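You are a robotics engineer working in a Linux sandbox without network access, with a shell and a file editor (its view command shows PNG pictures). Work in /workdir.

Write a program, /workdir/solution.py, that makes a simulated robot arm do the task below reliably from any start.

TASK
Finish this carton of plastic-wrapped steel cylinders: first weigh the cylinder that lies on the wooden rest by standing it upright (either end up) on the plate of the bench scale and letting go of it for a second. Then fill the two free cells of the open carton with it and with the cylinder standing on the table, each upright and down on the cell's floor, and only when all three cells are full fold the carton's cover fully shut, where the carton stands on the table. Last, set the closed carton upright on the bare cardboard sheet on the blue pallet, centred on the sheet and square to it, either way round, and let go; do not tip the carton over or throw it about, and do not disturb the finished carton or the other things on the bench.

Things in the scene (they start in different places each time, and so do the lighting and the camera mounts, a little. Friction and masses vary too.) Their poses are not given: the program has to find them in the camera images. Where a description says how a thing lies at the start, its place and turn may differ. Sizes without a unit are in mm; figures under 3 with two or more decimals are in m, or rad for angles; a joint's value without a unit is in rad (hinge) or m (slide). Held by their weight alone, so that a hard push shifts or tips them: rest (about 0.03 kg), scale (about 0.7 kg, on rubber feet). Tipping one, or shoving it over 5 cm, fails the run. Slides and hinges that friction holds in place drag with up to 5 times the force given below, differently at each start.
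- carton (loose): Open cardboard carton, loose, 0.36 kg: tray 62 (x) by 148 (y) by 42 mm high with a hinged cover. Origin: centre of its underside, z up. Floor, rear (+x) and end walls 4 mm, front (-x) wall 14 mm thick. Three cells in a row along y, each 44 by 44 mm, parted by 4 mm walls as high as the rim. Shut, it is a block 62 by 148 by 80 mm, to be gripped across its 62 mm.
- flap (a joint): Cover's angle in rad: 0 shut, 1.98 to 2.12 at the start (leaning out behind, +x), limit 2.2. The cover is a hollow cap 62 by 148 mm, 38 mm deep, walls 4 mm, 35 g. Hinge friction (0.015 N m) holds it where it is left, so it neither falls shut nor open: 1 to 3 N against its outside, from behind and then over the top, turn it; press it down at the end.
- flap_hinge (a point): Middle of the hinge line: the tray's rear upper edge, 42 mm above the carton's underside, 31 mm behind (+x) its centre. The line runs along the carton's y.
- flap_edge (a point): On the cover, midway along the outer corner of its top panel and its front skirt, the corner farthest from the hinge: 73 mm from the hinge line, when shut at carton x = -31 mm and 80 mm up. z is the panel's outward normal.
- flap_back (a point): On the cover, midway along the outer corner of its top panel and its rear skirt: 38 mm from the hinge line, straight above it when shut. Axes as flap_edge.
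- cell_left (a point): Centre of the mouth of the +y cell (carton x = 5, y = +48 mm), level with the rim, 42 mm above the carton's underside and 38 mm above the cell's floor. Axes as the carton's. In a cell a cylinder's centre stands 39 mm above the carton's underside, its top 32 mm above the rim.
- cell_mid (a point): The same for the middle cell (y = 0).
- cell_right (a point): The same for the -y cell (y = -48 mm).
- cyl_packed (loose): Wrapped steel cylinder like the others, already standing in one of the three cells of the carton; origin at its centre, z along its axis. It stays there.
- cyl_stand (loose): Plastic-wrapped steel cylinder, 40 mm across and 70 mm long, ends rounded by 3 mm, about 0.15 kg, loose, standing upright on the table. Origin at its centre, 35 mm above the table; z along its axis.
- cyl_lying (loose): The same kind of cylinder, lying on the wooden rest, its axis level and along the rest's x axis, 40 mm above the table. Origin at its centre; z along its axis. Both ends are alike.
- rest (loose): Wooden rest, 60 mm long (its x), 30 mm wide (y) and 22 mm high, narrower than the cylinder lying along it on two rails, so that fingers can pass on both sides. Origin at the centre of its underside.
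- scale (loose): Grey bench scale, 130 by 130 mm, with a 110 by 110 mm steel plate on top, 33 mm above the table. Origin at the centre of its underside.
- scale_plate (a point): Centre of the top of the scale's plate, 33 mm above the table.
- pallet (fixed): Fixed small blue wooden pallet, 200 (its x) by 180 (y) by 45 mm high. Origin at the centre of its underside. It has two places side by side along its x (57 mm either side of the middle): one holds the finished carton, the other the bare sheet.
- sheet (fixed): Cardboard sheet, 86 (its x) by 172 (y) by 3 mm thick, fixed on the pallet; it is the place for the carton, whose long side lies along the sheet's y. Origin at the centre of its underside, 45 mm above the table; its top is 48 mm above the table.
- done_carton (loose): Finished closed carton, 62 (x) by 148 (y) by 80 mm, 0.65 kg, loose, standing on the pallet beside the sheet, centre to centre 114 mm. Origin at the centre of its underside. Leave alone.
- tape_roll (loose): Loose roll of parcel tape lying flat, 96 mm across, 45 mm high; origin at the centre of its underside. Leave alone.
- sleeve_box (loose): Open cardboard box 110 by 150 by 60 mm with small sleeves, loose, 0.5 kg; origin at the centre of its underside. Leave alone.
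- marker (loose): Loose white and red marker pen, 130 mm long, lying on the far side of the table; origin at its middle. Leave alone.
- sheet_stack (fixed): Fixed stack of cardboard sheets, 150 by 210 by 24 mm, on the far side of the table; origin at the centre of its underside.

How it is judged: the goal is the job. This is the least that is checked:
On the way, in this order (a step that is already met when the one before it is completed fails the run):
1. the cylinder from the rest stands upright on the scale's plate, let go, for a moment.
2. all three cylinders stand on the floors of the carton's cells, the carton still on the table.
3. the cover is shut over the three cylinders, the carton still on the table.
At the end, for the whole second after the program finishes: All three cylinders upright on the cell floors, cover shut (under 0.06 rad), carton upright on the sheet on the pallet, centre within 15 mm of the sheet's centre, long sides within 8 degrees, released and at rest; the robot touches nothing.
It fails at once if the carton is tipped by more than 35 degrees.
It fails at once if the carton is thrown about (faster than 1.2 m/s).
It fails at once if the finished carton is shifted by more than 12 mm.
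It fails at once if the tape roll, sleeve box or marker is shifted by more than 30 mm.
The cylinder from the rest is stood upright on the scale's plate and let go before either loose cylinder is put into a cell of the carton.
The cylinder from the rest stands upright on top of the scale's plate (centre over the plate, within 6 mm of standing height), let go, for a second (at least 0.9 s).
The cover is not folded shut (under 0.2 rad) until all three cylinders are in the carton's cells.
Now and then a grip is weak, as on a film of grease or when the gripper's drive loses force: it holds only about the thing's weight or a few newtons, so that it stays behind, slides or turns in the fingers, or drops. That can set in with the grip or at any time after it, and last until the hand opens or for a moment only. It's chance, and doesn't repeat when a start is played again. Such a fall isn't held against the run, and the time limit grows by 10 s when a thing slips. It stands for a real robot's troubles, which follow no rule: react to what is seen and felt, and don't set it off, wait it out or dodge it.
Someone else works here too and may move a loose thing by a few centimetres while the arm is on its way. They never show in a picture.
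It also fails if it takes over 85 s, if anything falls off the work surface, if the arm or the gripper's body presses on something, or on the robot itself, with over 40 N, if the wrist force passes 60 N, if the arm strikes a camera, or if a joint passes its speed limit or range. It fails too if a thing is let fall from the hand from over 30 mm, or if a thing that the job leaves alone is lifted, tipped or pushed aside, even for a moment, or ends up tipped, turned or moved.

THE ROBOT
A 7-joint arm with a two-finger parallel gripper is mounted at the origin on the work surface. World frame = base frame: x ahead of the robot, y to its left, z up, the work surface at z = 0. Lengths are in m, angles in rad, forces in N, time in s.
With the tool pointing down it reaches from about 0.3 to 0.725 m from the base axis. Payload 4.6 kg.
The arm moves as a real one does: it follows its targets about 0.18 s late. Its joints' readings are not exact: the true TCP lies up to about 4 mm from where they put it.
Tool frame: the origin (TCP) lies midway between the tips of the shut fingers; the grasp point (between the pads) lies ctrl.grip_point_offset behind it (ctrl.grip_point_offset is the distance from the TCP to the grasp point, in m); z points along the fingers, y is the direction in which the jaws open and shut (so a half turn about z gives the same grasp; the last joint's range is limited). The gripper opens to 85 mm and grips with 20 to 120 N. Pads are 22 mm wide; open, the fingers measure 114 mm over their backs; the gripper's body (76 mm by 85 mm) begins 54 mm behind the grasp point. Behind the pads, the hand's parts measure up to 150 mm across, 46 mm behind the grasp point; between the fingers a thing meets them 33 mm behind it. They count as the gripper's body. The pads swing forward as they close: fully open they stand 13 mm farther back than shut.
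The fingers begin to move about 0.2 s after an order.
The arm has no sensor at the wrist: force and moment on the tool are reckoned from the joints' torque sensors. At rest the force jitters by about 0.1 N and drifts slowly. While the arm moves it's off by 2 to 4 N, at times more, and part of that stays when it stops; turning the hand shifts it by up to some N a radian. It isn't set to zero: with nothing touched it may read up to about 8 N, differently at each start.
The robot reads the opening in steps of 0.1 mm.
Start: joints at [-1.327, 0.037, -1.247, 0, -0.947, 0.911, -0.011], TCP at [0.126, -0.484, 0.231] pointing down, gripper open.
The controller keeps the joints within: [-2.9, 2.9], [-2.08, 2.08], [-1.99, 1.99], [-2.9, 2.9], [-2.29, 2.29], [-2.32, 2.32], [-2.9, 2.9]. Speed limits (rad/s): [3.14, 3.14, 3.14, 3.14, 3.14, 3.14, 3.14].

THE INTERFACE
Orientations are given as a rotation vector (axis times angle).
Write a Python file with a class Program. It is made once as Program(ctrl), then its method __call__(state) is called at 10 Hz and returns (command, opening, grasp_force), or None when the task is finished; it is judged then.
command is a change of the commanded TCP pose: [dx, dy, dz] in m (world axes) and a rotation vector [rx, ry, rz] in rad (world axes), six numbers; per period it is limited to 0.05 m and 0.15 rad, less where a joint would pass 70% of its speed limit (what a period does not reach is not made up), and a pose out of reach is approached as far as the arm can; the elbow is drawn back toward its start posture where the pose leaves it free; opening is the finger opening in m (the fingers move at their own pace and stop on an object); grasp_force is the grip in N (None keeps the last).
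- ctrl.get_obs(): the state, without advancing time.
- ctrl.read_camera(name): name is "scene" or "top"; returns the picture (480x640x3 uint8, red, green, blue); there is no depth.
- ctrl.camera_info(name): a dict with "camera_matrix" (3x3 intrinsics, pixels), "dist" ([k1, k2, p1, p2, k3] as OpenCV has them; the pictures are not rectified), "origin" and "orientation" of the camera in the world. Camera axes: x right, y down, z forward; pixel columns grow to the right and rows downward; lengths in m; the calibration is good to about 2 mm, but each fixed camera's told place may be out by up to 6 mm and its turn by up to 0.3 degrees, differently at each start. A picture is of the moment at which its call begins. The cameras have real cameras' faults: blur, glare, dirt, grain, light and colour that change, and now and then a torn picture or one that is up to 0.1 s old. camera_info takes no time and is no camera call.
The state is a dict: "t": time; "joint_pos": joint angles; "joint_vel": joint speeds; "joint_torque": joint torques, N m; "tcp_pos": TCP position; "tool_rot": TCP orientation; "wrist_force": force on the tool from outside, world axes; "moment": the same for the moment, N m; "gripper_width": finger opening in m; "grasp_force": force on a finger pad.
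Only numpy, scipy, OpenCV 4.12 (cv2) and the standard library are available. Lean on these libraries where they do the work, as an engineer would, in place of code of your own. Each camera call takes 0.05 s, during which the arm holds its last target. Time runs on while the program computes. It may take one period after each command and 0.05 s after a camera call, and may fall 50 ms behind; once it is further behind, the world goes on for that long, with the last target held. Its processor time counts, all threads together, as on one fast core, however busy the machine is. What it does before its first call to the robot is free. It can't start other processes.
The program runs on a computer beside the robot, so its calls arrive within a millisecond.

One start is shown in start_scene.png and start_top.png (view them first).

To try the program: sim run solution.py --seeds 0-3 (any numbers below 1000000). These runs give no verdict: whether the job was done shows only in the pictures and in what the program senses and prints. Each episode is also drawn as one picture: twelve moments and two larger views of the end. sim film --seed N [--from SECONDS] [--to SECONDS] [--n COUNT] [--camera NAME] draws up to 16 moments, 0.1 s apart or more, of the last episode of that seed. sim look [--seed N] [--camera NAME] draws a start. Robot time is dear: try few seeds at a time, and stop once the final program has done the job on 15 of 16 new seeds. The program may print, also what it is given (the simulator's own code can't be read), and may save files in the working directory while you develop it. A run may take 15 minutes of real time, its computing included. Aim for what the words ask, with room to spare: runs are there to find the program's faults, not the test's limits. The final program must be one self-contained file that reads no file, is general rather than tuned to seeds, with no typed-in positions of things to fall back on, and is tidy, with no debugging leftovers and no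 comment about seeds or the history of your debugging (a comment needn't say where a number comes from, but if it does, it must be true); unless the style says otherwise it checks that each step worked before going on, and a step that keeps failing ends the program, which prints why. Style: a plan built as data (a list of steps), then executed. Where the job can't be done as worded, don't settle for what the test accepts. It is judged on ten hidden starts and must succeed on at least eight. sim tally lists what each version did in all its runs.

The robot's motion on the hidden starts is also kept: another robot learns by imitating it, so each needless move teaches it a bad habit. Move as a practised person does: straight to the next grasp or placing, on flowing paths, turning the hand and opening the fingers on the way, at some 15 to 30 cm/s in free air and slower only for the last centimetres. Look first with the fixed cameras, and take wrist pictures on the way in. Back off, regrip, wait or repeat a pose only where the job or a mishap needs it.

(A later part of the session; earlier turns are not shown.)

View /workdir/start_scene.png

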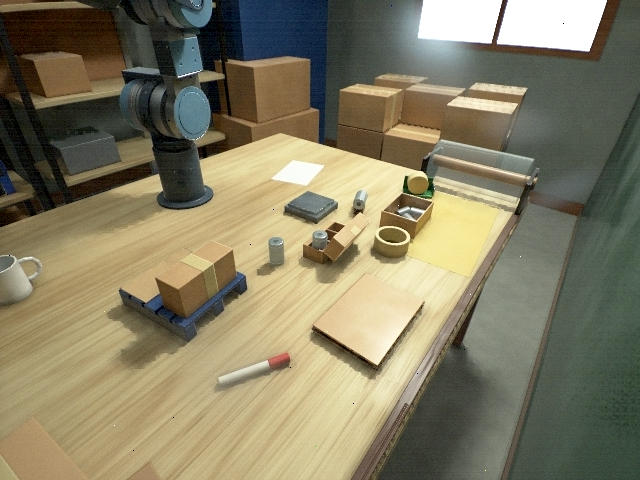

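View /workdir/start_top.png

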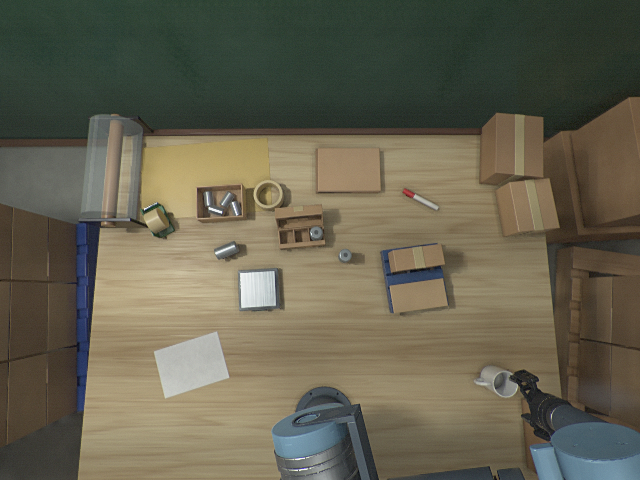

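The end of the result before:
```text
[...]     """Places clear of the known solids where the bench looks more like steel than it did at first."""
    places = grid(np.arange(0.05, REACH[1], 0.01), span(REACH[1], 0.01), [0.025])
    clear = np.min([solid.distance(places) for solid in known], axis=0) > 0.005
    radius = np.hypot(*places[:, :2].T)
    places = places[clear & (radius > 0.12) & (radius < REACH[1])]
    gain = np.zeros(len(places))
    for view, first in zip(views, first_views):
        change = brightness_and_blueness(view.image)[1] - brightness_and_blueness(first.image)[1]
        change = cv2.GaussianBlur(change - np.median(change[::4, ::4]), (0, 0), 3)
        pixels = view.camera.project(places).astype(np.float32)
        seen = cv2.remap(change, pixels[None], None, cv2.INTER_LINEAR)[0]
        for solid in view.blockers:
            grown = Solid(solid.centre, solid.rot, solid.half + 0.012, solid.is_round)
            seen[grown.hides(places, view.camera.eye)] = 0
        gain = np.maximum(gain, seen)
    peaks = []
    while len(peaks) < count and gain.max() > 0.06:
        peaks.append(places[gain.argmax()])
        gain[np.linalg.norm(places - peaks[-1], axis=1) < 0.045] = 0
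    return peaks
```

```bash
cd /workdir && sed -n 288,372p p3_job.py; cat show.py; python show.py 393793 s 29 36
```

View /workdir/pics/film_64_18.png

View /workdir/pics/film_64_15.png

```text
            middle = (heading(a) + heading(b)) / 2
            via = [np.array([0.5 * np.cos(middle), 0.5 * np.sin(middle), max(a[2], b[2])])]
        leave = Z if lift else unit((via[0] if via else b[:3]) - a[:3] + 1e-6 * Z)
        options = [(points, rise) for rise in (0, 0.02) for points in (via, *detours)]
        options += [(via, rise) for rise in (0.04, 0.06, 0.09, 0.12, 0.16)]
        for points, rise in options:
            curve = swoop(a, b, leave, Z, points, rise)
            gaps = self.clearance(curve[np.linspace(0, len(curve) - 1, 24).astype(int)])
            if gaps.min() > min(0.015, gaps[0] - 0.002, gaps[-1] - 0.002):
                break
        return straight(start, a), curve, straight(b, goal)

    def lift_needed(self):
        """How far the hand must rise before it can move sideways."""
        pose = self.arm.target
        if self.holding:
            return max(0.02, TRAVEL_Z + 0.015 - self.held(pose).pose[2])
        tops = [solid.points(2)[:, 2].max() for thing in self.things() for solid in thing.solids()
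                if solid.distance(pose[None, :3])[0] < 0.025]
        return max(0.0, max([TRAVEL_Z] + tops) + 0.024 - pose[2])

    def reach_for(self, name, goal, drop, speed=0.09):
        """Bring the open hand down around a thing, following it if it is moved."""
        gap = (goal() - self.arm.target) * METRIC
        if np.linalg.norm(gap[:3]) < 0.04 and np.linalg.norm(gap[:2]) < 0.02 and abs(gap[3]) < 0.25:
            if np.linalg.norm(gap) > 0.003:
                yield from self.arm.follow(Path(straight(self.arm.target, goal())))
            return
        path = Path(*self.route(goal(), self.lift_needed(), drop), slow=[(drop - 0.005, 0, 0.09), (0.025, 0, speed)])
        if (yield from self.arm.follow(path, self.tracker([name], goal), feel=drop, touch=7.0, fingers_by=drop + 0.02)):
            raise Mishap("the fingers came down on something")

    def release(self, opening):
        thing = self.held()
        yield from self.arm.let_go(opening)
        self.holding = None
        return thing

    # ------------------------------------------------------------ steps

    def lying_grasp(self, name, side, outward):
        """Leaning toward one end of a lying cylinder, and shifted toward it by outward."""
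        cylinder = self.loose[name]
        yaw = jaw_yaw(cylinder.pose[3], cylinder.pos)
        pose = np.r_[cylinder.pos + side * outward * turn(Z, yaw)[:, 1], yaw, side * PICK_LEAN]
        return shifted(pose, 0.012 * axes_of(pose)[:, 2])

    def standing_grasp(self, name):
        cylinder = self.loose[name]
        yaws = self.carton_yaw() + np.array([0, 0.3, -0.3, 0.6, -0.6, 0.9, 1.2, 1.5])
        poses = [np.r_[cylinder.pos + CYL_GRIP_Z * Z, jaw_yaw(yaw, cylinder.pos), 0] for yaw in yaws]
        return poses[np.minimum(self.clearance(poses, name), 0.01).argmax()]

    def stand_yaw(self, name, yaw_now, grip):
        """The cost and the yaw of the handiest way to stand a cylinder on the scale."""
        centre = self.scale.at((PLATE_Z + CYL_HALF) * Z)
        yaws = heading(centre) + 0.4 + span(1.4, 0.1)
        poses = [self.upright_at(centre, yaw, grip) for yaw in yaws]
        costs = np.abs(yaws - yaw_now) + 1.1 * np.abs(yaws - self.carton_yaw())
        costs += 300 * np.maximum(0, 0.025 - self.clearance(poses, name, "scale"))
        costs += [0 if in_arm_range(pose) else 50 for pose in poses]
        return costs.min(), yaws[costs.argmin()]

    def grip_lying(self, name):
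        on_rest = np.isclose(self.loose[name].pose[2], REST_AXIS_Z)

        def cost(option):
            side, outward = option
            pose = self.lying_grasp(name, side, outward)
            grip = -0.012 * Z, side * (np.pi / 2 - PICK_LEAN)
            hides = (self.cameras["scene"].eye - pose[:3])[:2] @ axes_of(pose)[:2, 2] > 0
            room = self.clearance([pose], name, "rest" if on_rest else name)[0]
            return (self.stand_yaw(name, pose[3], grip)[0] + 2 * hides + 50 * outward + 50 * (not in_arm_range(pose))
                    + 400 * max(0, 0.02 - room))

        self.arm.opening = 0.078 if on_rest else 0.058
        options = sorted(product((1, -1), [0.0] if on_rest else [0.0, 0.018]), key=cost)
        side, outward = options[0 if on_rest else self.failures[Step("grip_lying", name)] % len(options)]
        if not in_arm_range(self.lying_grasp(name, side, outward)):
            side, outward = options[0]
        yield from self.reach_for(name, lambda: self.lying_grasp(name, side, outward), 0.06,
                                  0.09 if on_rest else 0.022)
        yield from self.arm.close_on(2 * CYL_RADIUS, CYL_FORCE)
        self.take(name, self.loose[name].pos, side * np.pi / 2)

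import pickle,sys,numpy as np,cv2,os
from solution import *
np.set_printoptions(precision=1,suppress=True,linewidth=220)
key,mode,t0,t1=sys.argv[1],sys.argv[2],float(sys.argv[3]),float(sys.argv[4])
if os.path.exists(f'logs/{key}.pkl'): L=pickle.load(open(f'logs/{key}.pkl','rb'))
else:
    f=open(f'logs/{key}.st','rb'); S=[]
    try:
        while 1: S+=pickle.load(f)
    except EOFError: L={'states':S}
k=np.array([1e3,1e3,1e3,57.3,57.3,57.3])
if mode=='s':
    for st,p,tg,n,o in L['states']:
        if t0<=st['t']<=t1: print('%.2f'%st['t'],n[:9],p*k[:5],((tg-p)*k[:5])[:3],st['wrist_force'],(st['moment']*10)[:2],'%.1f %.0f'%(st['gripper_width']*1e3,st['grasp_force']))
else:
    T=[]
    for i,(t,n,im,pose,w,q) in enumerate(L['looks']):
        if not t0<=t<=t1: continue
        ss=[s for s in L['searches'] if s[0]==i]
        for s in ss:
            if mode=='v': print('%.2f'%t,n,s[1],s[6],s[3]*k,(s[3]-s[2])*k,'%.2f seen %.2f'%s[4:6])
        if not ss or im is None: continue
        c=Camera.__new__(Camera); c.eye,c.rot,c.matrix,c.dist=L['cams'][n]
        Z4=4; big=cv2.resize(im,None,fx=Z4,fy=Z4,interpolation=cv2.INTER_CUBIC)
        last={s[1]:s for s in ss}
        for s in last.values():
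            th=globals()[s[1]](s[3][:2],*s[3][2:]); th.filled=s[7]; e=th.edges(c.eye)[:,0]; ok=np.ones(len(e),bool)
            for so in th.solids()+hand_solids(pose,w)+arm_solids(q): ok&=~so.hides(e,c.eye)
            if ok.any():
              for u in c.project(e[ok]): cv2.circle(big,tuple(np.round((u+.5)*Z4-.5).astype(int)),1,(0,255,0),-1)
        u=(c.project(th.pos+.02*Z)[0]*Z4).astype(int); u=np.clip(u,200,(2360,1720)); crop=big[u[1]-200:u[1]+200,u[0]-200:u[0]+200].copy()
        cv2.putText(crop,'%.2f %.2f'%(t,s[4]),(5,20),0,.7,(255,0,0),2); T.append(crop)
    if len(T)>20: T=[T[int(j)] for j in np.linspace(0,len(T)-1,20)]
    while len(T)%5: T.append(T[0]*0)
    cv2.imwrite('pics/t.png',np.vstack([np.hstack(T[i:i+5]) for i in range(0,len(T),5)])[...,::-1])
29.03 grip_cart [518.4 104.4  52.7  14.8   0. ] [ 0.1  0.2 -5.5] [-0.3 -1.   1.8] [ 2.9 -2.1] 85.0 0
29.13 grip_cart [518.4 104.4  49.6  14.8   0. ] [ 0.1  0.2 -2.4] [-0.4 -1.7  1.1] [ 1.6 -1.3] 85.0 0
29.23 grip_cart [518.5 104.4  48.3  14.8   0. ] [-0.   0.2 -1.1] [-0.9 -1.8  0.8] [ 1.3 -1. ] 85.0 0
29.33 grip_cart [518.6 104.4  47.9  14.8   0. ] [-0.1  0.2 -0.7] [-1.  -1.6  2.3] [ 3.1 -2.2] 85.0 0
29.43 grip_cart [518.6 104.4  47.7  14.8   0. ] [-0.1  0.2 -0.5] [-0.6 -1.5  2.2] [ 3.  -2.2] 85.0 0
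29.53 grip_cart [518.6 104.4  47.6  14.8   0. ] [-0.1  0.2 -0.4] [-0.2 -1.5  1.9] [ 2.6 -1.9] 72.8 0
29.63 grip_cart [518.4 104.4  47.6  14.8   0. ] [ 0.1  0.2 -0.4] [-8.2 -2.3 20.2] [-0.5 11.2] 61.3 62
29.73 set_on_sh [518.4 104.4  47.6  14.8   0. ] [0.1 0.2 3.2] [-8.5 -2.3 20.1] [ 0.2 10.7] 61.3 62
29.83 set_on_sh [518.4 104.4  47.6  14.8   0. ] [ 0.1  0.2 13.6] [-6.7 -2.2 14. ] [0.5 7.7] 61.3 64
29.93 set_on_sh [518.2 104.3  48.6  14.8   0. ] [ 0.3  0.3 29.2] [-1.6 -1.6 -7.3] [-0.4  1.9] 61.2 69
30.03 set_on_sh [517.7 104.2  55.2  14.8   0. ] [ 0.7 -0.  35.2] [ -1.4  -1.7 -10.6] [-2.9  2.9] 61.2 69
30.13 set_on_sh [518.3 104.4  67.5  14.8   0. ] [-2.2 -5.8 32.4] [ -0.3  -0.7 -10.2] [-2.9  2.3] 61.2 70
30.23 set_on_sh [518.6 103.8  80.7  14.8   0. ] [ -8.1 -19.1  27.6] [ 0.7 -0.9 -8.9] [-1.4  1.2] 61.2 70
30.33 set_on_sh [517.2 100.2  91.9  14.8   0. ] [-14.6 -34.8  22.4] [-0.3  0.6 -8.4] [0.4 0.2] 61.2 70
30.48 set_on_sh [512.9  88.1 104.9  14.6   0. ] [-20.8 -48.5  14.1] [ 1.9  0.6 -8.9] [-0.8  0.8] 61.2 70
30.58 set_on_sh [507.2  74.4 110.7  14.2   0. ] [-23.  -54.8  10.6] [ 0.3  0.6 -7.9] [ 1.5 -0.5] 61.2 70
30.68 set_on_sh [498.9  54.8 115.8  13.6   0. ] [-22.8 -55.1   7.1] [ 0.3 -0.  -8. ] [0.2 0.2] 61.2 70
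30.78 set_on_sh [490.7  34.3 119.6  12.7   0. ] [-22.2 -54.6   4.9] [-0.9  0.3 -6.9] [ 0.8 -0.6] 61.2 70
30.93 set_on_sh [479.9   8.  122.8  11.4   0. ] [-20.3 -54.6   3.7] [ 0.3  0.4 -9.2] [-1.3  1.6] 61.2 70
31.03 set_on_sh [473.5  -9.1 124.3  10.6   0. ] [-19.9 -57.9   3.9] [ 0.7  0.5 -7.7] [ 1.5 -0.5] 61.2 70
31.13 set_on_sh [466.  -30.1 126.    9.4   0. ] [-17.5 -57.7   3.9] [-0.2 -0.2 -7.9] [-0.2  0.5] 61.2 70
31.23 set_on_sh [459.1 -51.4 127.7   8.2   0. ] [-14.6 -57.3   4. ] [ 0.4  0.4 -8.2] [-0.1  0.6] 61.2 70
31.38 set_on_sh [451.4 -78.8 129.9   6.6   0. ] [ -9.5 -57.8   4.4] [-1.2  0.2 -8.4] [0.1 0.9] 61.2 70
31.48 set_on_sh [447.7 -96.6 130.9   5.7   0. ] [ -5.7 -61.6   5.3] [-0.   1.  -7.9] [ 1.7 -0.2] 61.2 70
31.58 set_on_sh [ 443.9 -118.3  132.8    4.7    0. ] [ -1.2 -61.7   3.3] [-0.2  1.1 -7.3] [1.3 0.1] 61.2 70
31.68 set_on_sh [ 442.6 -140.8  134.8    3.7    0. ] [  0.7 -56.7  -2.9] [-1.9  0.  -7.5] [0.  0.3] 61.2 70
31.83 set_on_sh [ 443.2 -169.6  136.4    2.7    0.1] [  0.5 -38.8 -15.3] [0.6 1.8 0.4] [ 1.9 -1.9] 70.0 0
31.93 set_on_sh [ 443.1 -185.   134.1    2.3    0.1] [  0.6 -24.8 -20.9] [-0.3  0.3  1.2] [ 1.6 -1.9] 70.0 0
```

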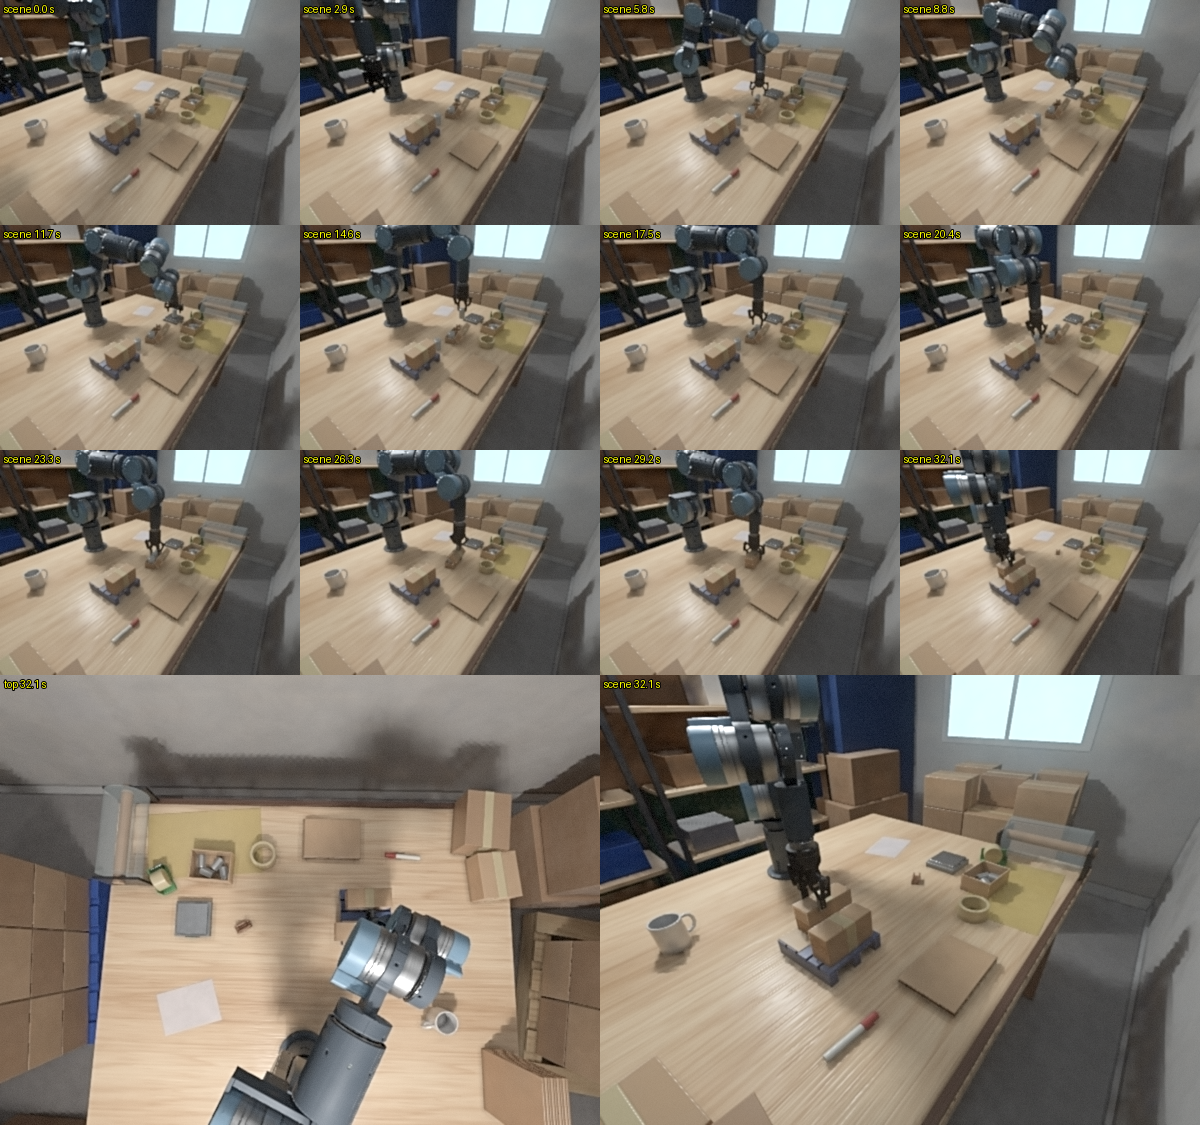

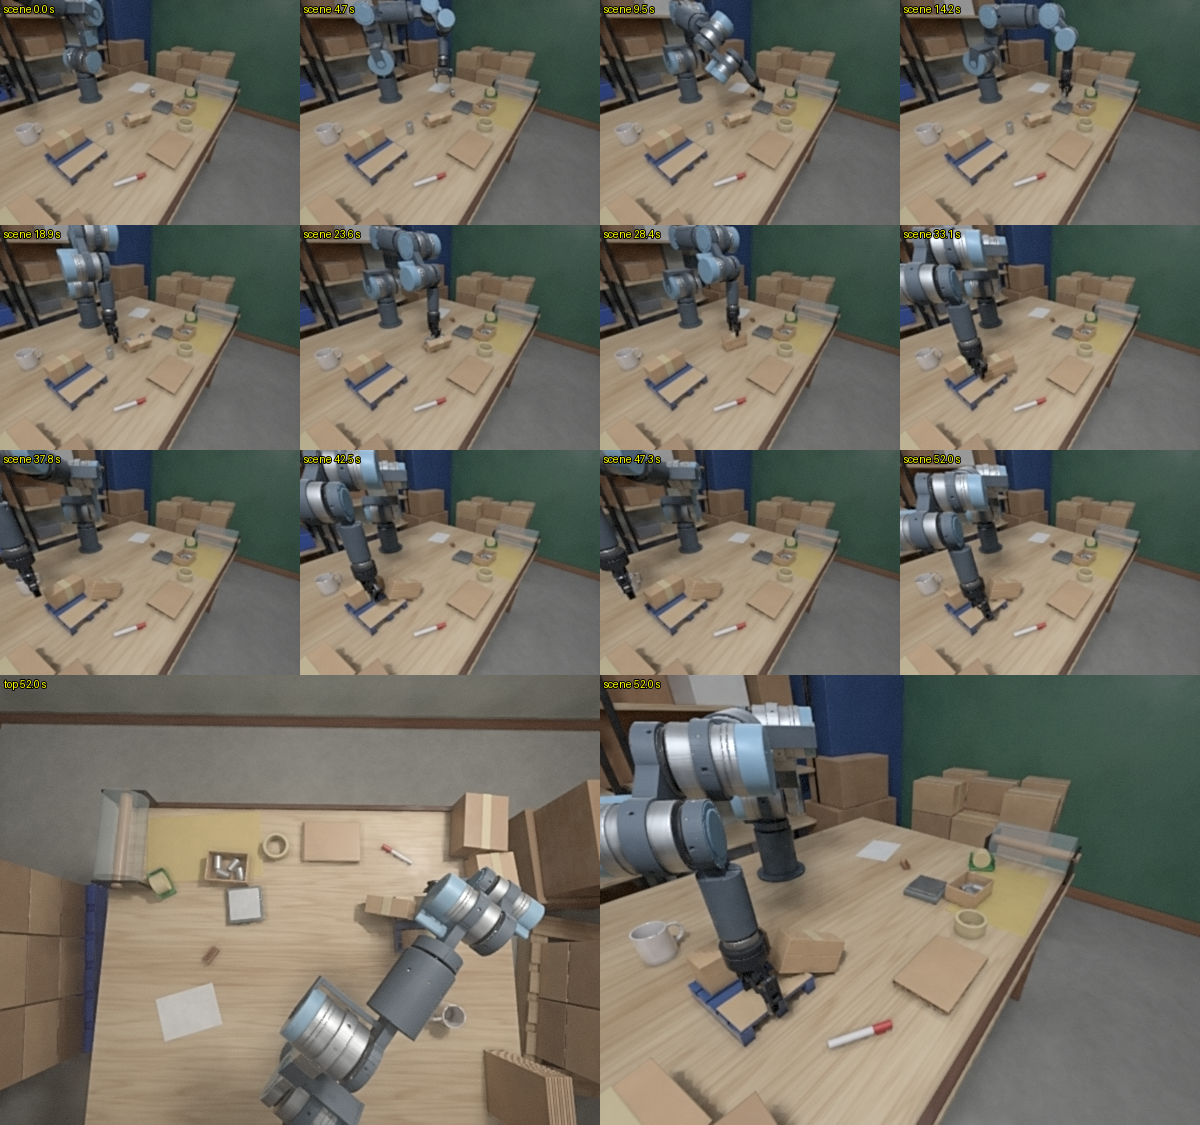

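```bash
cd /workdir && cat ed.py; cat > /tmp/z.py <<'E'
import pickle,glob,numpy as np,os
for f in sorted(glob.glob('logs/*.pkl'),key=os.path.getmtime)[-22:]:
    L=pickle.load(open(f,'rb')); S=[s for s in L['states'] if s[3]=='set_on_sheet']
    if len(S)<15: continue
    fz=np.array([s[0]['wrist_force'][2] for s in S]); z=np.array([s[2][2] for s in S]); g=np.array([s[0]['grasp_force'] for s in S])
    d=[fz[i]-np.median(fz[max(3,i-8):i]) for i in range(7,min(len(S),45)) if z[i]>0.112 and g[i]>40]
    print(f,np.round(max(d),1) if d else None, z.max().round(3))
E
python /tmp/z.py
```

```text
def sub(s,a,b):
    assert a in s, a
    return s.replace(a,b)
def between(s,a,b,new):
    i=s.index(a); j=s.index(b,i); return s[:i]+new+s[j:]
logs/382803.pkl 1.2 0.136
logs/391787.pkl 1.8 0.132
logs/411320.pkl 1.6 0.132
logs/406320.pkl 1.3 0.132
logs/380726.pkl 10.1 0.133
```

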